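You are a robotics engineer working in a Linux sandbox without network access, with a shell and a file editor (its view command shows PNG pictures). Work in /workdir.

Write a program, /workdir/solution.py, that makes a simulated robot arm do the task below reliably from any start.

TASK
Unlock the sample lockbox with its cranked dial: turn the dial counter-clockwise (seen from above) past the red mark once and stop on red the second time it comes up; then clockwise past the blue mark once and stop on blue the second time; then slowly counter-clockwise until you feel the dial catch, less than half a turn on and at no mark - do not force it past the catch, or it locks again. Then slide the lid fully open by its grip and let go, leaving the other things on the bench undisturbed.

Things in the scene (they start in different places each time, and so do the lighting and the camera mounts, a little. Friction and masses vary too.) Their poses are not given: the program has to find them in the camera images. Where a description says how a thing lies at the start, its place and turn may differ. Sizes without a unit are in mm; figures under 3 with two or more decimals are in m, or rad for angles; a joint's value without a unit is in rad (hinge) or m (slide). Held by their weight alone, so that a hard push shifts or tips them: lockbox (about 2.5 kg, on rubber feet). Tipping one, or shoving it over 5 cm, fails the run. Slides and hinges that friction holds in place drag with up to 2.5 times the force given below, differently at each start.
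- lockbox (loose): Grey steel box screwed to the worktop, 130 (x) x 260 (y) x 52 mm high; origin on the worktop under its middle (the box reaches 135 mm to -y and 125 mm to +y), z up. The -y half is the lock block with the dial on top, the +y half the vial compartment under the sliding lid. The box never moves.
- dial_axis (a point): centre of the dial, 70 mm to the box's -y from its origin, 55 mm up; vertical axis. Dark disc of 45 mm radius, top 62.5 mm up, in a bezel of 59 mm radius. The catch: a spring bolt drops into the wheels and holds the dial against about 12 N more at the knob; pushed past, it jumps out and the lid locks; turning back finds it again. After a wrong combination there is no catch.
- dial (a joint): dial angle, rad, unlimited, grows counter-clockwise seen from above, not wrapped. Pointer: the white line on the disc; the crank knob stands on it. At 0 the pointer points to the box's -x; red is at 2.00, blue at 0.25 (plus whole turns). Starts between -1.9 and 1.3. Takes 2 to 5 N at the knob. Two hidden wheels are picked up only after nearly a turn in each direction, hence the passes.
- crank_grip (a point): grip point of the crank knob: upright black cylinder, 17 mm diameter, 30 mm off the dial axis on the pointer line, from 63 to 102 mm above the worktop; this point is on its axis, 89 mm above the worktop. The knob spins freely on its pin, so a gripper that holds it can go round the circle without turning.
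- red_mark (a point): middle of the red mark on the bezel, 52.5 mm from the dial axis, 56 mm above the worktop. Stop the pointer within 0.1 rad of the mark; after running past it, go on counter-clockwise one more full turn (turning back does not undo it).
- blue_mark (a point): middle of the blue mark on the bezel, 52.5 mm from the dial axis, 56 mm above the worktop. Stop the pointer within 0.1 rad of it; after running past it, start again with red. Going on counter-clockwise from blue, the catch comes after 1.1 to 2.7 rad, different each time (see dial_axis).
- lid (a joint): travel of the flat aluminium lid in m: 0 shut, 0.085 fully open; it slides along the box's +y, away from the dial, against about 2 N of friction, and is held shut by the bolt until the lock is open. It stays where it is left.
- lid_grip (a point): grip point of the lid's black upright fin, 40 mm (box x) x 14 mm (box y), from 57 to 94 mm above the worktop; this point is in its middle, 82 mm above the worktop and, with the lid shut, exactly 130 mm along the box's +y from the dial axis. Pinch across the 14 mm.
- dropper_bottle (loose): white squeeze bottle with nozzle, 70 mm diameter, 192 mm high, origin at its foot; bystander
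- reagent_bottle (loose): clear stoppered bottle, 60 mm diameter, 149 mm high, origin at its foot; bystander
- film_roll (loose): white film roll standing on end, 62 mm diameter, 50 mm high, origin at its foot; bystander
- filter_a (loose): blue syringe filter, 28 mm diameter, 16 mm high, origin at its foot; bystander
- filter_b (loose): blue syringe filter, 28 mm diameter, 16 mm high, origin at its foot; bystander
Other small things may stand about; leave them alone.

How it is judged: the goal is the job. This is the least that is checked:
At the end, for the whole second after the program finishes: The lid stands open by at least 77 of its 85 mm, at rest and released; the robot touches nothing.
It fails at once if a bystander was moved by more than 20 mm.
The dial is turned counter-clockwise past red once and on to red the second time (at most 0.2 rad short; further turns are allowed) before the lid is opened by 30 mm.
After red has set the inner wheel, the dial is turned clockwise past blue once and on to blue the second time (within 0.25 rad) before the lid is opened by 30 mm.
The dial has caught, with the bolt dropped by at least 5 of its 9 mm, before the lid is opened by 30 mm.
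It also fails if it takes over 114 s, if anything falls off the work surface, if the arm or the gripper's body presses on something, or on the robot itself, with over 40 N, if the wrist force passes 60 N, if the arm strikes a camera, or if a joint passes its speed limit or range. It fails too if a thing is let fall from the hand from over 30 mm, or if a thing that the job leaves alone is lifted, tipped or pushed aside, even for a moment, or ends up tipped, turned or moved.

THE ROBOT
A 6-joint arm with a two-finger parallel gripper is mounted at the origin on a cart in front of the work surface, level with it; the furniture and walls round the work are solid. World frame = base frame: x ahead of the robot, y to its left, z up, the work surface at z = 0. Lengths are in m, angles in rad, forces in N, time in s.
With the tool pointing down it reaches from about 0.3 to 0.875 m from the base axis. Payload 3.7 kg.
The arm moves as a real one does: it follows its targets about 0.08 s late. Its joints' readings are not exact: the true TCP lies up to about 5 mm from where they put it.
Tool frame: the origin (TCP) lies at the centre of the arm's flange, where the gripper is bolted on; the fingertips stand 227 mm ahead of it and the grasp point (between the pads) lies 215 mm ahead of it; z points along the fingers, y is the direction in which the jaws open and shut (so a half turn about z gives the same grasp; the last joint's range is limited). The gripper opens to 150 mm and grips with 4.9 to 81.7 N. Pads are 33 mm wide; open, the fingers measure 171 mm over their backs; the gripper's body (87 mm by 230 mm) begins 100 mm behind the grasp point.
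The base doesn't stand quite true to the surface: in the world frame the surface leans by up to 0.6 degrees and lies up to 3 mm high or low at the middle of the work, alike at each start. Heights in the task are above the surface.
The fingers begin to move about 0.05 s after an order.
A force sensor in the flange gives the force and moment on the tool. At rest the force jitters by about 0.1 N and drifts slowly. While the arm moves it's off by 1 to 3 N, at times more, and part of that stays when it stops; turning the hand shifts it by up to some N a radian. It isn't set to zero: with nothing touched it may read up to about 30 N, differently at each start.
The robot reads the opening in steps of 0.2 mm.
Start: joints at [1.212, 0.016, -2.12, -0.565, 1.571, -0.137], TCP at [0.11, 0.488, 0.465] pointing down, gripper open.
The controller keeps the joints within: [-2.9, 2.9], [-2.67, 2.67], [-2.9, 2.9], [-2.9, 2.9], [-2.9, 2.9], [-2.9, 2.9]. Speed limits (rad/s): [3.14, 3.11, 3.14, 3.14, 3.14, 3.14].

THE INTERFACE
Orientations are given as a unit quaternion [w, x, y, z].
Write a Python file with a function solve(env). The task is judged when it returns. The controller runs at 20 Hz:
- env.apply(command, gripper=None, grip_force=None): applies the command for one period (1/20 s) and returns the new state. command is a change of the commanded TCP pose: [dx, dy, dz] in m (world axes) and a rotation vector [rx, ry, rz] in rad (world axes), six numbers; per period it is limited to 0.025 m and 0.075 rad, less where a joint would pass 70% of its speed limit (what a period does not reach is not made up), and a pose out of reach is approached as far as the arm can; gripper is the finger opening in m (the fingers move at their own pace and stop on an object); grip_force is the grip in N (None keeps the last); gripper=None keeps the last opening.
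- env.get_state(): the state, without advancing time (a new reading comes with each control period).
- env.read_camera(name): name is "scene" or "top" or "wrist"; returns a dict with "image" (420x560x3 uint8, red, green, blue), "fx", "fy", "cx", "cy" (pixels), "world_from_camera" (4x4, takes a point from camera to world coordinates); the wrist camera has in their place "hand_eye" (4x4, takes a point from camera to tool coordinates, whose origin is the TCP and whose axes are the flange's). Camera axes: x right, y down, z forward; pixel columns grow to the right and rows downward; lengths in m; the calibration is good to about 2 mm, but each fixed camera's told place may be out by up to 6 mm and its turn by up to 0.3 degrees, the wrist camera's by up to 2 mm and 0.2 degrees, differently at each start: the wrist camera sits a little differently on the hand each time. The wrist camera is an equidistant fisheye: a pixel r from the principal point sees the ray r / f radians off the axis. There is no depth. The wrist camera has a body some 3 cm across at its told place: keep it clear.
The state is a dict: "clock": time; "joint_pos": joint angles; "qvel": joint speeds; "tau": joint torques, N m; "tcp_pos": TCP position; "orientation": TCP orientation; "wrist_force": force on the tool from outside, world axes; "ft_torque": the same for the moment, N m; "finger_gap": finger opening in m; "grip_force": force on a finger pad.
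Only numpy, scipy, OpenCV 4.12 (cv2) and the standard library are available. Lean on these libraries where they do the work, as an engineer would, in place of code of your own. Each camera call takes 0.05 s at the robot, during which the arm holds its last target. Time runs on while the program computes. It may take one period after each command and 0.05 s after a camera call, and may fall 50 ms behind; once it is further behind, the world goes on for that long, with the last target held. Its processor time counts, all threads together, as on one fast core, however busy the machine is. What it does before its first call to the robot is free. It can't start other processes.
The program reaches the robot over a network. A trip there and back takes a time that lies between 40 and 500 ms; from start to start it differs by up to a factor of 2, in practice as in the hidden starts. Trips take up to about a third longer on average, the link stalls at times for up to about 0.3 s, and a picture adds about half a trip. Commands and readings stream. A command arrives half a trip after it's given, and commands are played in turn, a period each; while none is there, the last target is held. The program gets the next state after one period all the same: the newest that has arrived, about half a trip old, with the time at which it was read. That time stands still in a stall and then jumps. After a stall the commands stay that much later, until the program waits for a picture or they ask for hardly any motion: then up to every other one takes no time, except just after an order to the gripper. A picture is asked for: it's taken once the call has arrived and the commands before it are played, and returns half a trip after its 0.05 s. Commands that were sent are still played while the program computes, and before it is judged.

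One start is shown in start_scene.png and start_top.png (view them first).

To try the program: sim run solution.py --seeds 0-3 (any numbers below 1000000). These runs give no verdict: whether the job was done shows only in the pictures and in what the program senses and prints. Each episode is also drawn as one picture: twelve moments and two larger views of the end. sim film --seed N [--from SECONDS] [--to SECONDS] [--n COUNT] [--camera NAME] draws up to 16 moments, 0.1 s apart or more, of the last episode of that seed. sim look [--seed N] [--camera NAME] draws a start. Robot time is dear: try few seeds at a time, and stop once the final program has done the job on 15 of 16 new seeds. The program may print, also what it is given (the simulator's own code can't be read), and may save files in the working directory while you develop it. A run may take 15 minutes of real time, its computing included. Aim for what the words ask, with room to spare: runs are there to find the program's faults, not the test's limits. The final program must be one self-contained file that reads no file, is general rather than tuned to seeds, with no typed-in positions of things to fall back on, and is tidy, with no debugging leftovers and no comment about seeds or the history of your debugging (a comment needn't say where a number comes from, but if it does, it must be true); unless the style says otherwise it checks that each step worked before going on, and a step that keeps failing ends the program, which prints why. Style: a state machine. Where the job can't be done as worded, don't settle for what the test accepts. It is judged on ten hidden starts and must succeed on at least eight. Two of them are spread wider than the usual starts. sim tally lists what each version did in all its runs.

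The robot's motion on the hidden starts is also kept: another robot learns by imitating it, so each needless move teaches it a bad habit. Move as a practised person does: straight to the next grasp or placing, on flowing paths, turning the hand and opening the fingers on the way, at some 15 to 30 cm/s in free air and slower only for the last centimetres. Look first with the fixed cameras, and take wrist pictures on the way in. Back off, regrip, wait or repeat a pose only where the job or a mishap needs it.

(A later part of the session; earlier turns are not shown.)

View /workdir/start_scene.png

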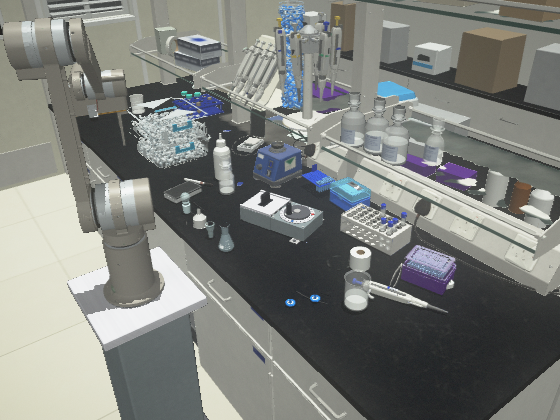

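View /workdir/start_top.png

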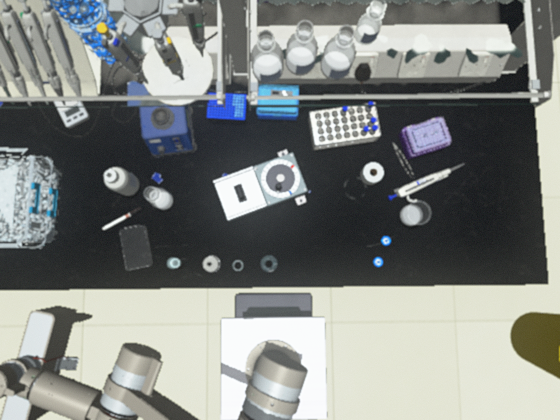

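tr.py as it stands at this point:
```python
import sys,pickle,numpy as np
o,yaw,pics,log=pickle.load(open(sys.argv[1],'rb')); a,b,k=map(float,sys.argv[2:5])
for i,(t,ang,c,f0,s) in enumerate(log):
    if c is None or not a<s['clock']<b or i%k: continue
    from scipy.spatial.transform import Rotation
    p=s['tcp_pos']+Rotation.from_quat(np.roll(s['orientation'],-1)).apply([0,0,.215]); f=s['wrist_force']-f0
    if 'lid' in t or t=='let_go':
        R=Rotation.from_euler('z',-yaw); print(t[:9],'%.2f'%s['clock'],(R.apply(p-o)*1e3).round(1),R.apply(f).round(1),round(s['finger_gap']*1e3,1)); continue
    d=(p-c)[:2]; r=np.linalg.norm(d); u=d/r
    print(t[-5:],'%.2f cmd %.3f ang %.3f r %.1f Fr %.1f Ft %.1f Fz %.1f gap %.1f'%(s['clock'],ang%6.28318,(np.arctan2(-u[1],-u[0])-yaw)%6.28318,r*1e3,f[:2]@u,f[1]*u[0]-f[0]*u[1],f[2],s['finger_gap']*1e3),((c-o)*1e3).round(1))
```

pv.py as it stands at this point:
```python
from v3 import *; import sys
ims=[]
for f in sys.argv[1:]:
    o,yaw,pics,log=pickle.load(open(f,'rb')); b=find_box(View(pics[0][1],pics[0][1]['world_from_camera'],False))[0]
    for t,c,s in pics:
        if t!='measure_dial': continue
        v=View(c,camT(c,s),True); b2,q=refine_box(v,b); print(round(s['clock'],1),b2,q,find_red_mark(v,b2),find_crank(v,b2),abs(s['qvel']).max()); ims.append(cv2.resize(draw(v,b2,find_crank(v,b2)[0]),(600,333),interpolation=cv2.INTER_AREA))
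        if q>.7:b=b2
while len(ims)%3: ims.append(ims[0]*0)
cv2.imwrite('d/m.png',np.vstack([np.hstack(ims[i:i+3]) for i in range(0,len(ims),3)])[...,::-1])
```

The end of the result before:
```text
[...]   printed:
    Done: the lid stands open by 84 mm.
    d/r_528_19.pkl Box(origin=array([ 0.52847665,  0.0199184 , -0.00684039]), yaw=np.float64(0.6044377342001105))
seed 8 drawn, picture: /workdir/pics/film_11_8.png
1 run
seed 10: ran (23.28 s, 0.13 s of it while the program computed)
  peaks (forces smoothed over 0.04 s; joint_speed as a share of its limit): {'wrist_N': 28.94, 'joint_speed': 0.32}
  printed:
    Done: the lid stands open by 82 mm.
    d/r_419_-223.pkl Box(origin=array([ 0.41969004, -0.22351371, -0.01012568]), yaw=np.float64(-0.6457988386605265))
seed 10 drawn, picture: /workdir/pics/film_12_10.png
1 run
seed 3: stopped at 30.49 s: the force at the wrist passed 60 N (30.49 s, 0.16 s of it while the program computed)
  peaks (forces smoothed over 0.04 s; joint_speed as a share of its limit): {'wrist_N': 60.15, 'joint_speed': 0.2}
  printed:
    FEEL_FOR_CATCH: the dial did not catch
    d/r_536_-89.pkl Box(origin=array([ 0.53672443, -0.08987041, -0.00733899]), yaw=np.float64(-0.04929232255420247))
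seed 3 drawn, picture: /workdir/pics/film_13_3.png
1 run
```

```bash
cd /workdir; sed -i '1a np.set_printoptions(suppress=True)' tr.py; python3 tr.py d/r_536_-89.pkl 4.5 13 4; echo; python3 tr.py d/r_536_-89.pkl 22 31 2; echo; python3 tr.py d/r_419_-223.pkl 4.5 24 3; python3 pv.py d/r_*
```

View /workdir/pics/film_13_3.png

```text
_knob 4.67 cmd 4.662 ang 5.977 r 28.0 Fr 0.2 Ft 1.8 Fz -0.2 gap 49.9 [ 1.4 -0.  95.3]
_knob 4.88 cmd 4.662 ang 5.080 r 23.7 Fr -0.5 Ft -0.6 Fz -1.3 gap 49.9 [ 1.4 -0.  95.3]
_knob 5.07 cmd 4.662 ang 4.671 r 29.3 Fr -1.8 Ft -2.0 Fz -0.2 gap 49.9 [ 1.4 -0.  95.3]
_knob 5.28 cmd 4.662 ang 4.655 r 30.6 Fr -1.0 Ft 0.0 Fz -1.6 gap 49.9 [ 1.4 -0.  95.3]
_knob 5.47 cmd 4.662 ang 4.639 r 30.5 Fr -1.5 Ft -0.2 Fz -0.9 gap 42.8 [ 1.4 -0.  95.3]
_knob 5.63 cmd 4.662 ang 4.645 r 30.1 Fr -12.1 Ft -1.0 Fz -1.8 gap 16.5 [ 1.4 -0.  95.3]
o_red 5.84 cmd 4.692 ang 4.646 r 29.8 Fr -2.5 Ft -1.6 Fz -1.4 gap 16.1 [ 1.4 -0.  95.3]
o_red 6.08 cmd 4.984 ang 4.650 r 29.9 Fr -2.0 Ft -1.7 Fz -1.5 gap 16.1 [ 1.4 -0.1 95.2]
o_red 6.26 cmd 5.544 ang 4.733 r 29.9 Fr -2.4 Ft -2.5 Fz -1.0 gap 16.1 [ 1.4 -0.1 95.1]
o_red 6.47 cmd 6.138 ang 5.163 r 29.7 Fr -5.7 Ft -2.1 Fz -3.2 gap 16.1 [ 1.4 -0.2 95. ]
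o_red 6.68 cmd 0.449 ang 5.763 r 30.0 Fr -6.1 Ft -2.2 Fz -6.0 gap 16.1 [ 1.5 -0.3 94.8]
o_red 6.86 cmd 1.042 ang 6.249 r 29.9 Fr -5.8 Ft -2.8 Fz -7.6 gap 16.1 [ 1.6 -0.4 94.7]
o_red 7.07 cmd 1.636 ang 0.577 r 29.7 Fr 0.0 Ft -2.1 Fz -1.3 gap 16.1 [ 1.7 -0.4 94.5]
o_red 7.28 cmd 2.230 ang 1.273 r 29.6 Fr 0.1 Ft -3.0 Fz 0.4 gap 16.1 [ 1.7 -0.4 94.4]
o_red 7.47 cmd 2.824 ang 1.887 r 30.1 Fr -5.4 Ft -2.1 Fz 5.0 gap 16.1 [ 1.7 -0.4 94.4]
o_red 7.68 cmd 3.418 ang 2.391 r 30.6 Fr -8.6 Ft -2.7 Fz 9.0 gap 16.1 [ 1.6 -0.2 94.4]
o_red 7.88 cmd 4.011 ang 2.923 r 31.0 Fr -9.7 Ft -3.6 Fz 11.1 gap 16.1 [ 1.4 -0.1 94.4]
o_red 8.08 cmd 4.605 ang 3.444 r 31.0 Fr -6.1 Ft -3.5 Fz 10.4 gap 16.1 [ 1.2 -0.1 94.5]
o_red 8.27 cmd 5.199 ang 3.985 r 30.3 Fr 0.7 Ft -3.3 Fz 4.9 gap 16.1 [ 1.1 -0.1 94.5]
o_red 8.46 cmd 5.793 ang 4.600 r 30.0 Fr 0.1 Ft -2.7 Fz 5.3 gap 16.1 [ 1.1 -0.1 94.5]
o_red 8.67 cmd 0.103 ang 5.233 r 29.7 Fr 0.1 Ft -3.7 Fz 6.2 gap 16.1 [ 1.1 -0.1 94.4]
o_red 8.86 cmd 0.697 ang 5.789 r 29.4 Fr 2.1 Ft -4.7 Fz 8.0 gap 16.1 [ 1.1 -0.1 94.4]
o_red 9.08 cmd 1.291 ang 0.182 r 29.2 Fr 1.1 Ft -6.0 Fz 5.6 gap 16.1 [ 1.1 -0.1 94.5]
o_red 9.26 cmd 1.809 ang 0.732 r 29.2 Fr 3.2 Ft -5.4 Fz 7.9 gap 16.1 [ 1.  -0.1 94.5]
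o_red 9.48 cmd 2.016 ang 1.420 r 29.8 Fr 0.0 Ft -5.0 Fz 7.5 gap 16.1 [ 1.  -0.1 94.5]
o_red 9.67 cmd 2.025 ang 1.855 r 30.3 Fr -2.2 Ft -4.0 Fz 7.2 gap 16.1 [ 1.  -0.1 94.5]
_blue 9.88 cmd 1.994 ang 2.014 r 30.5 Fr -1.9 Ft -4.5 Fz 6.9 gap 16.1 [ 1.  -0.1 94.5]
_blue 10.05 cmd 1.695 ang 2.015 r 30.5 Fr -1.8 Ft -4.4 Fz 7.1 gap 16.1 [ 0.9 -0.  94.5]
_blue 10.28 cmd 1.128 ang 1.939 r 30.3 Fr 1.7 Ft 1.6 Fz 5.9 gap 16.1 [ 0.9 -0.  94.5]
_blue 10.47 cmd 0.529 ang 1.510 r 29.8 Fr 2.5 Ft 1.6 Fz 5.3 gap 16.1 [ 0.9 -0.1 94.5]
_blue 10.68 cmd 6.213 ang 0.902 r 29.5 Fr -1.5 Ft 2.0 Fz 3.9 gap 16.1 [ 0.9 -0.1 94.4]
_blue 10.88 cmd 5.614 ang 0.290 r 29.3 Fr -0.7 Ft 2.2 Fz 5.8 gap 16.1 [ 1.  -0.1 94.4]
_blue 11.06 cmd 5.015 ang 6.051 r 29.2 Fr 1.1 Ft 2.3 Fz 7.9 gap 16.1 [ 1.  -0.1 94.4]
_blue 11.28 cmd 4.416 ang 5.371 r 29.4 Fr 1.2 Ft 2.6 Fz 6.3 gap 16.1 [ 1.  -0.1 94.4]
_blue 11.47 cmd 3.817 ang 4.780 r 29.9 Fr -0.1 Ft 3.5 Fz 6.8 gap 16.1 [ 1.  -0.1 94.4]
_blue 11.68 cmd 3.218 ang 4.162 r 30.6 Fr -4.7 Ft 2.6 Fz 8.6 gap 16.1 [ 0.9 -0.1 94.4]
_blue 11.88 cmd 2.619 ang 3.595 r 31.1 Fr -3.5 Ft 2.3 Fz 10.1 gap 16.1 [ 0.9 -0.2 94.4]
_blue 12.08 cmd 2.021 ang 3.046 r 31.0 Fr 0.3 Ft 2.3 Fz 6.1 gap 16.1 [ 0.8 -0.2 94.4]
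_blue 12.28 cmd 1.422 ang 2.503 r 30.7 Fr 2.5 Ft 4.2 Fz 7.2 gap 16.1 [ 0.8 -0.2 94.5]
_blue 12.47 cmd 0.824 ang 1.885 r 29.9 Fr 4.1 Ft 2.6 Fz 4.6 gap 16.1 [ 0.9 -0.2 94.5]
_blue 12.68 cmd 0.360 ang 1.238 r 29.3 Fr 2.2 Ft 3.1 Fz 6.4 gap 16.1 [ 0.9 -0.3 94.4]
_blue 12.88 cmd 0.226 ang 0.675 r 29.0 Fr 0.6 Ft 3.0 Fz 6.6 gap 16.1 [ 0.9 -0.3 94.4]

catch 22.07 cmd 2.933 ang 2.788 r 31.1 Fr 1.6 Ft -1.8 Fz 5.5 gap 16.1 [ 1.1  1.2 94.7]
catch 22.18 cmd 2.963 ang 2.818 r 31.1 Fr 1.8 Ft -2.1 Fz 5.7 gap 16.1 [ 1.2  1.2 94.7]
catch 22.28 cmd 2.993 ang 2.842 r 31.0 Fr 1.4 Ft -1.5 Fz 6.0 gap 16.1 [ 1.2  1.2 94.7]
catch 22.38 cmd 3.023 ang 2.856 r 31.0 Fr 1.3 Ft -1.6 Fz 6.1 gap 16.1 [ 1.2  1.2 94.7]
catch 22.48 cmd 3.038 ang 2.883 r 31.0 Fr 1.1 Ft -1.8 Fz 6.0 gap 16.1 [ 1.2  1.2 94.7]
catch 22.57 cmd 3.061 ang 2.913 r 30.9 Fr 1.4 Ft -2.1 Fz 5.9 gap 16.1 [ 1.2  1.2 94.7]
catch 22.68 cmd 3.091 ang 2.942 r 30.8 Fr 1.4 Ft -2.1 Fz 6.0 gap 16.1 [ 1.2  1.2 94.7]
catch 22.78 cmd 3.121 ang 2.953 r 30.8 Fr 1.7 Ft -1.9 Fz 5.9 gap 16.1 [ 1.2  1.2 94.7]
catch 22.87 cmd 3.136 ang 2.963 r 30.8 Fr 1.5 Ft -1.8 Fz 5.6 gap 16.1 [ 1.3  1.2 94.7]
catch 22.98 cmd 3.143 ang 2.995 r 30.7 Fr 2.2 Ft -1.7 Fz 6.0 gap 16.1 [ 1.3  1.2 94.7]
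catch 23.07 cmd 3.173 ang 3.023 r 30.7 Fr 1.8 Ft -1.5 Fz 6.0 gap 16.1 [ 1.3  1.2 94.6]
catch 23.18 cmd 3.203 ang 3.047 r 30.7 Fr 1.1 Ft -1.6 Fz 6.7 gap 16.1 [ 1.3  1.2 94.6]
catch 23.27 cmd 3.233 ang 3.058 r 30.7 Fr 1.0 Ft -1.6 Fz 6.3 gap 16.1 [ 1.3  1.2 94.6]
catch 23.37 cmd 3.241 ang 3.080 r 30.7 Fr 0.3 Ft -2.1 Fz 6.9 gap 16.1 [ 1.4  1.2 94.6]
catch 23.45 cmd 3.271 ang 3.104 r 30.7 Fr -1.1 Ft -1.8 Fz 6.5 gap 16.1 [ 1.4  1.2 94.6]
catch 23.58 cmd 3.301 ang 3.137 r 30.7 Fr -1.9 Ft -2.1 Fz 8.4 gap 16.1 [ 1.3  1.2 94.6]
catch 23.67 cmd 3.316 ang 3.146 r 30.7 Fr -1.9 Ft -2.0 Fz 9.2 gap 16.1 [ 1.3  1.2 94.6]
catch 23.77 cmd 3.323 ang 3.169 r 30.7 Fr -2.7 Ft -2.0 Fz 11.8 gap 16.1 [ 1.3  1.2 94.7]
catch 23.88 cmd 3.353 ang 3.200 r 30.8 Fr -3.4 Ft -1.6 Fz 14.4 gap 16.1 [ 1.3  1.2 94.7]
catch 23.98 cmd 3.383 ang 3.212 r 30.8 Fr -3.2 Ft -1.8 Fz 14.0 gap 16.1 [ 1.2  1.2 94.7]
catch 24.05 cmd 3.383 ang 3.217 r 30.8 Fr -2.5 Ft -1.9 Fz 13.7 gap 16.1 [ 1.2  1.2 94.8]
catch 24.18 cmd 3.406 ang 3.250 r 30.7 Fr -2.2 Ft -1.6 Fz 12.4 gap 16.1 [ 1.2  1.2 94.8]
catch 24.26 cmd 3.436 ang 3.271 r 30.7 Fr -1.6 Ft -1.3 Fz 12.0 gap 16.1 [ 1.1  1.2 94.8]
catch 24.35 cmd 3.451 ang 3.280 r 30.7 Fr -1.0 Ft -1.2 Fz 11.5 gap 16.1 [ 1.1  1.2 94.9]
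_dial 24.48 cmd 3.451 ang 3.298 r 30.6 Fr -0.5 Ft -1.7 Fz 10.7 gap 16.1 [ 1.1  1.2 94.9]
_dial 24.56 cmd 3.451 ang 3.323 r 30.5 Fr 0.2 Ft -1.4 Fz 10.4 gap 16.1 [ 1.1  1.2 94.9]
_dial 24.67 cmd 3.451 ang 3.347 r 30.5 Fr 0.8 Ft -1.6 Fz 10.0 gap 16.1 [ 1.1  1.2 94.9]
_dial 24.77 cmd 3.451 ang 3.358 r 30.0 Fr -0.1 Ft 0.2 Fz -0.8 gap 19.1 [ 1.1  1.2 94.9]
_dial 24.88 cmd 3.451 ang 3.403 r 29.0 Fr -0.2 Ft 0.4 Fz -0.1 gap 35.4 [ 1.1  1.2 94.9]
_dial 24.98 cmd 3.451 ang 3.430 r 29.2 Fr -0.2 Ft 0.6 Fz -0.6 gap 48.1 [ 1.1  1.2 94.9]
_dial 25.04 cmd 3.451 ang 3.440 r 29.3 Fr 0.0 Ft 0.9 Fz 0.0 gap 49.4 [ 1.1  1.2 94.9]
_dial 25.18 cmd 3.451 ang 3.455 r 29.6 Fr -0.3 Ft 0.7 Fz -0.2 gap 49.9 [ 1.1  1.2 94.9]
_dial 25.27 cmd 3.451 ang 3.457 r 29.8 Fr 0.2 Ft 0.4 Fz -0.4 gap 49.9 [ 1.1  1.2 94.9]
_dial 25.36 cmd 3.451 ang 3.472 r 29.2 Fr 0.2 Ft -0.2 Fz -0.8 gap 49.9 [ 1.1  1.2 94.9]
_dial 25.47 cmd 3.451 ang 3.471 r 29.3 Fr 0.6 Ft 0.0 Fz -0.3 gap 49.9 [ 1.1  1.2 94.9]
_dial 25.57 cmd 3.451 ang 3.467 r 29.5 Fr 0.3 Ft 0.5 Fz -0.7 gap 49.9 [ 1.1  1.2 94.9]
_dial 25.68 cmd 3.451 ang 3.501 r 27.7 Fr 1.0 Ft -1.2 Fz 0.7 gap 49.9 [ 1.1  1.2 94.9]
_dial 25.78 cmd 3.451 ang 3.821 r 15.3 Fr 0.7 Ft -0.4 Fz 1.6 gap 49.9 [ 1.1  1.2 94.9]
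_dial 25.88 cmd 3.451 ang 5.427 r 13.1 Fr 0.9 Ft 0.6 Fz 0.7 gap 49.9 [ 1.1  1.2 94.9]
_dial 25.95 cmd 3.451 ang 5.824 r 22.3 Fr -0.0 Ft 0.1 Fz -1.3 gap 49.9 [ 1.1  1.2 94.9]
_knob 26.45 cmd 3.402 ang 6.050 r 43.9 Fr 0.2 Ft -0.4 Fz -0.2 gap 49.9 [ 0.  0. 95.]
_knob 26.52 cmd 3.402 ang 6.050 r 44.0 Fr 0.4 Ft -0.2 Fz -0.4 gap 49.9 [ 0.  0. 95.]
_knob 26.67 cmd 3.402 ang 6.052 r 44.3 Fr -0.0 Ft -0.2 Fz -0.2 gap 49.9 [ 0.  0. 95.]
_knob 26.77 cmd 3.402 ang 6.052 r 44.3 Fr 0.1 Ft -0.2 Fz 0.0 gap 49.9 [ 0.  0. 95.]
_knob 26.85 cmd 3.402 ang 6.052 r 44.0 Fr 0.4 Ft -0.2 Fz -0.1 gap 49.9 [ 0.  0. 95.]
_knob 26.97 cmd 3.402 ang 6.037 r 38.7 Fr 0.9 Ft -0.2 Fz 0.0 gap 49.9 [ 0.  0. 95.]
_knob 27.05 cmd 3.402 ang 5.981 r 30.6 Fr 0.3 Ft 0.4 Fz 0.7 gap 49.9 [ 0.  0. 95.]
_knob 27.16 cmd 3.402 ang 5.744 r 16.9 Fr 0.4 Ft 1.1 Fz 0.4 gap 49.9 [ 0.  0. 95.]
_knob 27.27 cmd 3.402 ang 4.436 r 8.5 Fr -0.5 Ft 1.4 Fz 0.5 gap 49.9 [ 0.  0. 95.]
_knob 27.38 cmd 3.402 ang 3.566 r 18.7 Fr 0.2 Ft 0.4 Fz 1.0 gap 49.9 [ 0.  0. 95.]
_knob 27.45 cmd 3.402 ang 3.449 r 24.9 Fr 0.4 Ft 0.5 Fz -0.4 gap 49.9 [ 0.  0. 95.]
_knob 27.57 cmd 3.402 ang 3.401 r 29.3 Fr 0.4 Ft -0.5 Fz -1.6 gap 49.9 [ 0.  0. 95.]
_knob 27.65 cmd 3.402 ang 3.392 r 30.1 Fr -0.2 Ft -0.7 Fz -0.8 gap 49.9 [ 0.  0. 95.]
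_knob 27.77 cmd 3.402 ang 3.397 r 30.2 Fr -0.4 Ft -0.4 Fz -0.2 gap 49.9 [ 0.  0. 95.]
_knob 27.86 cmd 3.402 ang 3.395 r 30.5 Fr -0.4 Ft -0.8 Fz 0.2 gap 49.4 [ 0.  0. 95.]
_knob 27.97 cmd 3.402 ang 3.396 r 30.6 Fr -0.1 Ft -1.0 Fz 0.4 gap 35.0 [ 0.  0. 95.]
_knob 28.06 cmd 3.402 ang 3.399 r 30.5 Fr -0.6 Ft -0.5 Fz 0.1 gap 19.3 [ 0.  0. 95.]
o_red 28.15 cmd 3.402 ang 3.398 r 30.5 Fr -1.0 Ft -1.1 Fz 0.5 gap 16.1 [ 0.  0. 95.]
o_red 28.26 cmd 3.432 ang 3.398 r 30.5 Fr -1.0 Ft -1.1 Fz 0.5 gap 16.1 [-0. -0. 95.]
o_red 28.38 cmd 3.535 ang 3.398 r 30.5 Fr -0.7 Ft -1.3 Fz 0.0 gap 16.1 [-0.  -0.  94.9]
o_red 28.48 cmd 3.729 ang 3.400 r 30.5 Fr 0.1 Ft -1.5 Fz -0.4 gap 16.1 [-0.  -0.  94.9]
o_red 28.57 cmd 3.997 ang 3.422 r 30.5 Fr 0.3 Ft -1.6 Fz -0.5 gap 16.1 [-0.  -0.  94.8]
o_red 28.67 cmd 4.295 ang 3.503 r 30.4 Fr -0.0 Ft -1.8 Fz -0.0 gap 16.1 [-0.  -0.  94.8]
o_red 28.77 cmd 4.594 ang 3.678 r 30.4 Fr 0.1 Ft -1.5 Fz 0.7 gap 16.1 [-0.  -0.  94.7]
o_red 28.87 cmd 4.892 ang 3.933 r 30.3 Fr -0.7 Ft -1.4 Fz 0.5 gap 16.1 [-0.  -0.  94.7]
o_red 28.98 cmd 5.191 ang 4.256 r 30.2 Fr -2.3 Ft -2.0 Fz 0.9 gap 16.1 [-0.  -0.  94.7]
o_red 29.04 cmd 5.490 ang 4.457 r 30.1 Fr -2.3 Ft -2.3 Fz 1.0 gap 16.1 [-0.  -0.  94.6]
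o_red 29.17 cmd 5.789 ang 4.829 r 30.1 Fr -4.9 Ft -2.9 Fz -1.7 gap 16.1 [-0.  -0.1 94.6]
o_red 29.27 cmd 6.088 ang 5.122 r 30.1 Fr -6.6 Ft -2.2 Fz -2.9 gap 16.1 [-0.  -0.1 94.5]
o_red 29.38 cmd 0.103 ang 5.426 r 30.4 Fr -6.5 Ft -4.5 Fz -4.9 gap 16.1 [-0.  -0.2 94.5]
o_red 29.43 cmd 0.402 ang 5.587 r 30.5 Fr -5.4 Ft -3.8 Fz -5.0 gap 16.1 [ 0.  -0.3 94.4]
o_red 29.56 cmd 0.701 ang 5.907 r 30.4 Fr -2.8 Ft -6.2 Fz -2.0 gap 16.1 [ 0.1 -0.3 94.3]
o_red 29.67 cmd 1.000 ang 6.146 r 29.9 Fr 5.2 Ft -16.7 Fz 5.8 gap 16.1 [ 0.1 -0.3 94.3]
o_red 29.77 cmd 1.298 ang 0.140 r 28.9 Fr 0.6 Ft -12.9 Fz 1.8 gap 16.1 [ 0.1 -0.3 94.3]
o_red 29.85 cmd 1.597 ang 0.412 r 27.8 Fr 0.9 Ft -14.8 Fz 6.9 gap 16.1 [ 0.  -0.3 94.3]
o_red 29.93 cmd 1.896 ang 0.654 r 26.9 Fr -0.4 Ft -15.1 Fz 10.3 gap 16.1 [ 0.  -0.3 94.3]
o_red 30.07 cmd 2.195 ang 1.146 r 28.1 Fr 5.9 Ft -18.9 Fz 16.1 gap 16.1 [ 0.  -0.3 94.3]
o_red 30.14 cmd 2.494 ang 1.383 r 28.8 Fr 1.9 Ft -17.3 Fz 13.7 gap 16.1 [ 0.  -0.4 94.3]
o_red 30.25 cmd 2.792 ang 1.714 r 29.5 Fr -0.6 Ft -17.1 Fz 12.3 gap 16.1 [ 0.  -0.4 94.4]
o_red 30.36 cmd 3.091 ang 2.030 r 29.9 Fr -2.4 Ft -15.4 Fz 10.7 gap 16.1 [ 0.  -0.4 94.4]

_knob 4.58 cmd 6.037 ang 6.061 r 41.7 Fr -0.4 Ft -0.9 Fz 0.8 gap 49.9 [ 0.  0. 95.]
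_knob 4.72 cmd 6.037 ang 6.053 r 38.3 Fr -0.7 Ft -1.6 Fz -0.2 gap 49.9 [ 0.  0. 95.]
_knob 4.80 cmd 6.037 ang 6.045 r 35.7 Fr -0.6 Ft -1.3 Fz 1.2 gap 49.9 [ 0.  0. 95.]
_knob 4.80 cmd 6.037 ang 6.045 r 35.7 Fr -0.6 Ft -1.3 Fz 1.2 gap 49.9 [ 0.  0. 95.]
_knob 5.17 cmd 6.037 ang 6.043 r 31.9 Fr 0.6 Ft -1.4 Fz -0.2 gap 49.9 [ 0.  0. 95.]
_knob 5.33 cmd 6.037 ang 5.999 r 27.5 Fr -1.2 Ft -2.5 Fz 0.3 gap 49.9 [ 0.  0. 95.]
_knob 5.47 cmd 6.037 ang 6.024 r 29.5 Fr -0.7 Ft -1.9 Fz -0.4 gap 49.9 [ 0.  0. 95.]
_knob 5.54 cmd 6.037 ang 6.025 r 29.5 Fr -0.2 Ft -1.5 Fz -0.4 gap 49.9 [ 0.  0. 95.]
_knob 5.77 cmd 6.037 ang 6.022 r 29.2 Fr 0.3 Ft -1.3 Fz 0.5 gap 25.1 [ 0.  0. 95.]
o_red 5.92 cmd 6.037 ang 6.030 r 29.1 Fr -0.9 Ft -0.6 Fz -0.8 gap 16.3 [ 0.  0. 95.]
o_red 6.08 cmd 6.106 ang 6.030 r 29.2 Fr -0.6 Ft -0.6 Fz 1.0 gap 16.3 [ 0.  -0.  94.9]
o_red 6.22 cmd 0.073 ang 6.029 r 29.1 Fr 0.4 Ft -0.2 Fz 4.5 gap 16.3 [ 0.  -0.  94.9]
o_red 6.38 cmd 0.482 ang 6.053 r 29.1 Fr 1.8 Ft -2.9 Fz 7.7 gap 16.3 [ 0.  -0.  94.9]
o_red 6.53 cmd 0.926 ang 6.240 r 29.0 Fr 10.3 Ft -3.7 Fz 22.6 gap 16.3 [-0.   0.  94.9]
o_red 6.64 cmd 1.369 ang 0.263 r 29.2 Fr 12.5 Ft -4.1 Fz 23.2 gap 16.3 [-0.2  0.2 95.1]
o_red 6.82 cmd 1.813 ang 0.804 r 30.2 Fr 6.4 Ft -2.8 Fz 11.5 gap 16.3 [-0.4  0.2 95.2]
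o_red 6.94 cmd 2.256 ang 1.178 r 30.7 Fr 5.7 Ft -2.3 Fz 8.3 gap 16.3 [-0.5  0.2 95.2]
o_red 7.12 cmd 2.700 ang 1.703 r 31.4 Fr 2.8 Ft -1.3 Fz 4.6 gap 16.3 [-0.5  0.1 95.2]
o_red 7.27 cmd 3.144 ang 2.109 r 31.5 Fr 4.7 Ft -2.0 Fz 4.2 gap 16.3 [-0.6  0.1 95.2]
o_red 7.42 cmd 3.587 ang 2.578 r 31.3 Fr 4.9 Ft -3.6 Fz 2.9 gap 16.3 [-0.6 -0.  95.1]
o_red 7.58 cmd 4.031 ang 3.027 r 30.9 Fr 1.8 Ft -4.2 Fz 4.5 gap 16.3 [-0.5 -0.1 95.1]
o_red 7.72 cmd 4.474 ang 3.445 r 30.7 Fr -4.9 Ft -4.0 Fz 14.5 gap 16.3 [-0.5 -0.1 95.1]
o_red 7.88 cmd 4.918 ang 3.862 r 30.3 Fr -9.5 Ft -4.8 Fz 17.4 gap 16.3 [-0.7 -0.1 95.2]
o_red 8.02 cmd 5.362 ang 4.262 r 29.7 Fr -7.8 Ft -4.8 Fz 12.6 gap 16.3 [-0.8 -0.1 95.3]
o_red 8.14 cmd 5.805 ang 4.632 r 29.2 Fr -5.5 Ft -3.8 Fz 9.3 gap 16.3 [-0.9 -0.2 95.3]
o_red 8.32 cmd 6.249 ang 5.165 r 29.1 Fr -7.7 Ft -4.7 Fz 6.2 gap 16.3 [-1.  -0.3 95.3]
o_red 8.47 cmd 0.409 ang 5.629 r 29.1 Fr -7.3 Ft -4.1 Fz 3.2 gap 16.3 [-1.  -0.4 95.3]
o_red 8.62 cmd 0.853 ang 6.043 r 29.1 Fr -2.8 Ft -5.0 Fz 7.7 gap 16.1 [-0.9 -0.6 95.3]
o_red 8.77 cmd 1.296 ang 0.170 r 28.9 Fr 9.8 Ft -4.9 Fz 18.9 gap 16.1 [-1.  -0.5 95.3]
o_red 8.93 cmd 1.706 ang 0.676 r 29.2 Fr 9.3 Ft -5.7 Fz 16.4 gap 16.3 [-1.1 -0.5 95.4]
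o_red 9.07 cmd 1.956 ang 1.165 r 29.5 Fr 8.8 Ft -4.5 Fz 13.0 gap 16.3 [-1.3 -0.5 95.5]
o_red 9.22 cmd 2.024 ang 1.607 r 30.0 Fr 7.5 Ft -4.2 Fz 7.3 gap 16.3 [-1.4 -0.6 95.5]
o_red 9.38 cmd 2.025 ang 1.908 r 30.4 Fr 4.6 Ft -3.3 Fz 4.7 gap 16.3 [-1.4 -0.7 95.5]
_blue 9.49 cmd 2.016 ang 2.004 r 30.5 Fr 5.0 Ft -3.3 Fz 4.7 gap 16.3 [-1.4 -0.7 95.5]
_blue 9.68 cmd 1.890 ang 2.018 r 30.4 Fr 4.6 Ft -3.6 Fz 4.5 gap 16.3 [-1.4 -0.8 95.5]
_blue 9.82 cmd 1.568 ang 2.010 r 30.3 Fr 5.6 Ft -0.2 Fz 4.9 gap 16.3 [-1.5 -0.9 95.5]
_blue 9.97 cmd 1.128 ang 1.840 r 29.9 Fr 6.7 Ft 3.2 Fz 4.9 gap 16.3 [-1.5 -1.  95.4]
_blue 10.12 cmd 0.679 ang 1.464 r 29.5 Fr 4.5 Ft 2.4 Fz 7.0 gap 16.3 [-1.6 -1.1 95.4]
_blue 10.28 cmd 0.229 ang 1.018 r 29.2 Fr 2.0 Ft 2.5 Fz 9.3 gap 16.3 [-1.6 -1.1 95.4]
_blue 10.41 cmd 6.063 ang 0.604 r 29.0 Fr 0.9 Ft 2.3 Fz 9.2 gap 16.3 [-1.6 -1.1 95.4]
_blue 10.55 cmd 5.614 ang 0.161 r 28.9 Fr 1.2 Ft 2.4 Fz 11.0 gap 16.3 [-1.6 -1.1 95.5]
_blue 10.72 cmd 5.165 ang 5.911 r 29.4 Fr -6.7 Ft 1.6 Fz -0.1 gap 16.3 [-1.6 -1.2 95.4]
_blue 10.88 cmd 4.716 ang 5.463 r 29.7 Fr -4.6 Ft 2.6 Fz 4.0 gap 16.3 [-1.6 -1.3 95.4]
_blue 11.03 cmd 4.267 ang 5.007 r 30.0 Fr -2.6 Ft 2.8 Fz 6.5 gap 16.3 [-1.6 -1.3 95.4]
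_blue 11.15 cmd 3.817 ang 4.635 r 30.5 Fr -4.3 Ft 1.2 Fz 9.0 gap 16.3 [-1.6 -1.4 95.4]
_blue 11.32 cmd 3.368 ang 4.138 r 31.0 Fr -4.7 Ft 1.8 Fz 10.8 gap 16.3 [-1.7 -1.4 95.4]
_blue 11.47 cmd 2.919 ang 3.728 r 31.2 Fr -2.5 Ft 2.2 Fz 10.0 gap 16.1 [-1.7 -1.5 95.4]
_blue 11.62 cmd 2.470 ang 3.386 r 31.0 Fr 3.4 Ft 2.1 Fz 4.7 gap 16.1 [-1.8 -1.5 95.5]
_blue 11.78 cmd 2.021 ang 2.916 r 30.8 Fr 3.1 Ft 3.5 Fz 7.1 gap 16.1 [-1.7 -1.5 95.4]
_blue 11.93 cmd 1.571 ang 2.458 r 30.1 Fr 5.4 Ft 4.4 Fz 2.7 gap 16.3 [-1.7 -1.6 95.4]
_blue 12.06 cmd 1.122 ang 2.043 r 29.6 Fr 4.3 Ft 4.5 Fz 4.3 gap 16.3 [-1.7 -1.6 95.4]
_blue 12.22 cmd 0.682 ang 1.525 r 29.1 Fr 3.3 Ft 5.6 Fz 6.4 gap 16.3 [-1.7 -1.7 95.4]
_blue 12.36 cmd 0.360 ang 1.119 r 29.1 Fr -1.4 Ft 5.3 Fz 6.2 gap 16.3 [-1.7 -1.7 95.4]
_blue 12.50 cmd 0.234 ang 0.701 r 29.0 Fr 0.3 Ft 3.7 Fz 8.7 gap 16.3 [-1.7 -1.7 95.4]
_blue 12.67 cmd 0.225 ang 0.358 r 29.1 Fr 0.9 Ft 3.4 Fz 10.2 gap 16.3 [-1.7 -1.7 95.4]
catch 12.82 cmd 0.247 ang 0.247 r 29.1 Fr 2.8 Ft 3.2 Fz 14.0 gap 16.3 [-1.7 -1.7 95.4]
catch 12.96 cmd 0.337 ang 0.242 r 29.0 Fr 2.8 Ft 3.3 Fz 13.9 gap 16.3 [-1.8 -1.7 95.5]
catch 13.11 cmd 0.472 ang 0.246 r 29.0 Fr 3.1 Ft 1.1 Fz 14.2 gap 16.3 [-1.8 -1.7 95.5]
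catch 13.27 cmd 0.607 ang 0.271 r 28.9 Fr 2.7 Ft -1.7 Fz 13.9 gap 16.3 [-1.8 -1.7 95.6]
catch 13.43 cmd 0.742 ang 0.375 r 29.0 Fr -0.6 Ft -2.8 Fz 6.6 gap 16.3 [-1.9 -1.7 95.6]
catch 13.57 cmd 0.877 ang 0.511 r 29.0 Fr -1.9 Ft -3.2 Fz 4.8 gap 16.1 [-1.9 -1.7 95.6]
catch 13.72 cmd 1.004 ang 0.668 r 29.1 Fr -3.2 Ft -3.1 Fz 2.9 gap 16.3 [-1.8 -1.7 95.6]
catch 13.88 cmd 1.098 ang 0.823 r 29.2 Fr -5.1 Ft -3.2 Fz 2.0 gap 16.3 [-1.7 -1.7 95.5]
catch 14.01 cmd 1.166 ang 0.949 r 29.3 Fr -5.5 Ft -1.9 Fz 1.0 gap 16.3 [-1.6 -1.6 95.5]
catch 14.18 cmd 1.216 ang 1.068 r 29.4 Fr -5.1 Ft -2.5 Fz 2.8 gap 16.3 [-1.6 -1.6 95.5]
catch 14.32 cmd 1.261 ang 1.147 r 29.6 Fr -5.2 Ft -3.1 Fz 2.4 gap 16.3 [-1.5 -1.6 95.4]
catch 14.47 cmd 1.306 ang 1.203 r 29.7 Fr -5.1 Ft -1.8 Fz 2.4 gap 16.3 [-1.4 -1.5 95.4]
catch 14.62 cmd 1.351 ang 1.252 r 29.8 Fr -5.1 Ft -2.4 Fz 2.6 gap 16.3 [-1.3 -1.5 95.3]
catch 14.76 cmd 1.396 ang 1.294 r 29.9 Fr -5.0 Ft -2.6 Fz 3.6 gap 16.3 [-1.3 -1.4 95.3]
catch 14.93 cmd 1.441 ang 1.347 r 30.0 Fr -5.0 Ft -2.3 Fz 3.6 gap 16.3 [-1.2 -1.4 95.3]
catch 15.07 cmd 1.486 ang 1.398 r 30.1 Fr -5.1 Ft -0.3 Fz 2.1 gap 16.3 [-1.1 -1.3 95.2]
catch 15.22 cmd 1.531 ang 1.441 r 30.2 Fr -4.4 Ft -2.2 Fz 5.1 gap 16.3 [-1.  -1.2 95.2]
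catch 15.37 cmd 1.576 ang 1.497 r 30.8 Fr -2.6 Ft 0.4 Fz 4.3 gap 16.3 [-1.  -1.2 95.1]
catch 15.49 cmd 1.598 ang 1.523 r 30.8 Fr -2.1 Ft -1.6 Fz 5.8 gap 16.3 [-1.  -1.1 95.1]
catch 15.68 cmd 1.621 ang 1.575 r 30.8 Fr -2.6 Ft -1.3 Fz 6.0 gap 16.3 [-0.9 -1.1 95.1]
catch 15.82 cmd 1.643 ang 1.605 r 30.8 Fr -3.3 Ft -1.1 Fz 6.4 gap 16.3 [-0.9 -1.1 95.1]
catch 15.94 cmd 1.666 ang 1.622 r 30.9 Fr -3.2 Ft -1.4 Fz 6.8 gap 16.3 [-0.9 -1.  95.1]
catch 16.09 cmd 1.688 ang 1.644 r 30.9 Fr -3.9 Ft -1.6 Fz 6.9 gap 16.3 [-0.8 -1.  95.1]
catch 16.27 cmd 1.711 ang 1.664 r 31.0 Fr -3.9 Ft -4.5 Fz 9.6 gap 16.3 [-0.8 -0.9 95.1]
catch 16.43 cmd 1.633 ang 1.679 r 31.1 Fr -3.6 Ft -6.7 Fz 12.2 gap 16.3 [-0.8 -0.9 95.1]
catch 16.57 cmd 1.554 ang 1.691 r 31.2 Fr -3.7 Ft -9.2 Fz 14.2 gap 16.3 [-0.7 -0.8 95.2]
grip_lid 16.73 [  3.4 -32.   95.8] [-4.8  2.7 14.3] 16.3
grip_lid 16.88 [  0.5 -32.2  95.5] [ 0.2  0.4 -0.1] 19.1
grip_lid 17.02 [ -0.9 -32.   94.7] [0.7 0.3 0.1] 42.5
grip_lid 17.15 [ -0.9 -31.8  94.8] [0.6 0.1 0. ] 49.4
grip_lid 17.32 [ -0.3 -31.5  96.9] [ 0.8 -0.1 -1.5] 49.9
grip_lid 17.47 [ -0.9 -30.9 107.2] [ 1.3 -0.3 -1.7] 49.9
grip_lid 17.62 [  0.5 -19.6 132.3] [ 0.4 -1.5 -0.7] 49.9
grip_lid 17.77 [  1.   10.8 143.8] [ 0.3 -0.  -0. ] 49.9
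grip_lid 17.93 [  0.4  43.5 145.8] [ 1.5 -0.5 -0.6] 49.9
grip_lid 18.07 [  0.3  75.9 144.8] [ 0.4 -0.4 -0.1] 49.9
grip_lid 18.23 [  0.9 107.8 139.9] [ 1.4 -0.1 -0.3] 49.9
grip_lid 18.36 [  1.3 127.  125.2] [1.6 1.7 1. ] 49.9
grip_lid 18.52 [ -1.5 128.  103.8] [ 1.3 -0.1 -1.7] 49.9
grip_lid 18.66 [ -0.6 128.  102.5] [ 0.7 -0.2 -0.3] 48.7
grip_lid 18.82 [ -0.1 128.1 103.4] [ 0.6 -0.3 -0.3] 25.1
slide_lid 18.98 [ -0.  127.9 103.4] [-2.5 -0.3  0.2] 13.8
slide_lid 19.12 [  0.  127.9 103.4] [-2.7  0.1  0. ] 13.8
slide_lid 19.27 [  0.  127.9 103.4] [-5.4 -2.   4.5] 13.8
slide_lid 19.40 [  0.1 129.2 103.4] [-6.1 -2.7  5.3] 13.8
slide_lid 19.57 [  0.2 133.7 103.4] [-5.6 -2.5  5.1] 13.8
slide_lid 19.72 [  0.3 140.  103.4] [-5.2 -2.5  5.5] 13.8
slide_lid 19.88 [  0.4 152.1 103.5] [-5.2 -2.3  5.9] 13.8
slide_lid 20.02 [  0.7 166.4 103.6] [-3.2 -3.6  4.2] 13.8
slide_lid 20.14 [  0.9 179.4 103.7] [-2.7 -2.3  5.1] 13.8
slide_lid 20.32 [  1.1 197.3 103.9] [-0.9 -1.8  4.3] 13.8
slide_lid 20.48 [  1.2 206.5 103.9] [ 1.4 -2.6  5.7] 13.8
let_go 20.60 [  1.3 210.4 104. ] [ 1.  -2.6  5.7] 13.8
let_go 20.75 [  1.4 211.8 103.9] [-2.9 -8.4 10.2] 13.8
let_go 20.92 [ -0.1 213.4 102.6] [ 0.4 -0.1 -0.1] 30.1
let_go 21.07 [ -0.3 213.6 102.5] [ 0.4 -0.1  0.1] 48.9
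let_go 21.22 [ -0.5 213.4 102.2] [ 0.7 -0.   0. ] 49.9
let_go 21.36 [ -1.4 212.9 105.9] [-0.   0.7 -1. ] 49.9
let_go 21.51 [ -0.8 213.1 122.9] [ 0.3  0.6 -1.1] 49.9
4.1 Box(origin=array([ 0.41969004, -0.22351371, -0.01012568]), yaw=np.float64(-0.6457988386605265)) 0.9833333333333333 2.0 (np.float64(-0.24659265358985483), np.float32(0.48208314)) 0.0021363720438019535
4.0 Box(origin=array([ 0.52847665,  0.0199184 , -0.00684039]), yaw=np.float64(0.6044377342001105)) 0.9666666666666667 2.0 (np.float64(0.8784073464101212), np.float32(0.49265486)) 0.002164055012849899
4.0 Box(origin=array([ 0.53811097, -0.08988339, -0.00702348]), yaw=np.float64(-0.04768849582320525)) 0.9833333333333333 2.0 (np.float64(-1.6215926535898255), np.float32(0.49302822)) 0.0021309488640626397
26.4 Box(origin=array([ 0.53672443, -0.08987041, -0.00733899]), yaw=np.float64(-0.04929232255420247)) 0.9833333333333333 2.0 (np.float64(-2.8815926535897987), np.float32(0.49698374)) 0.0013419133683261484
```

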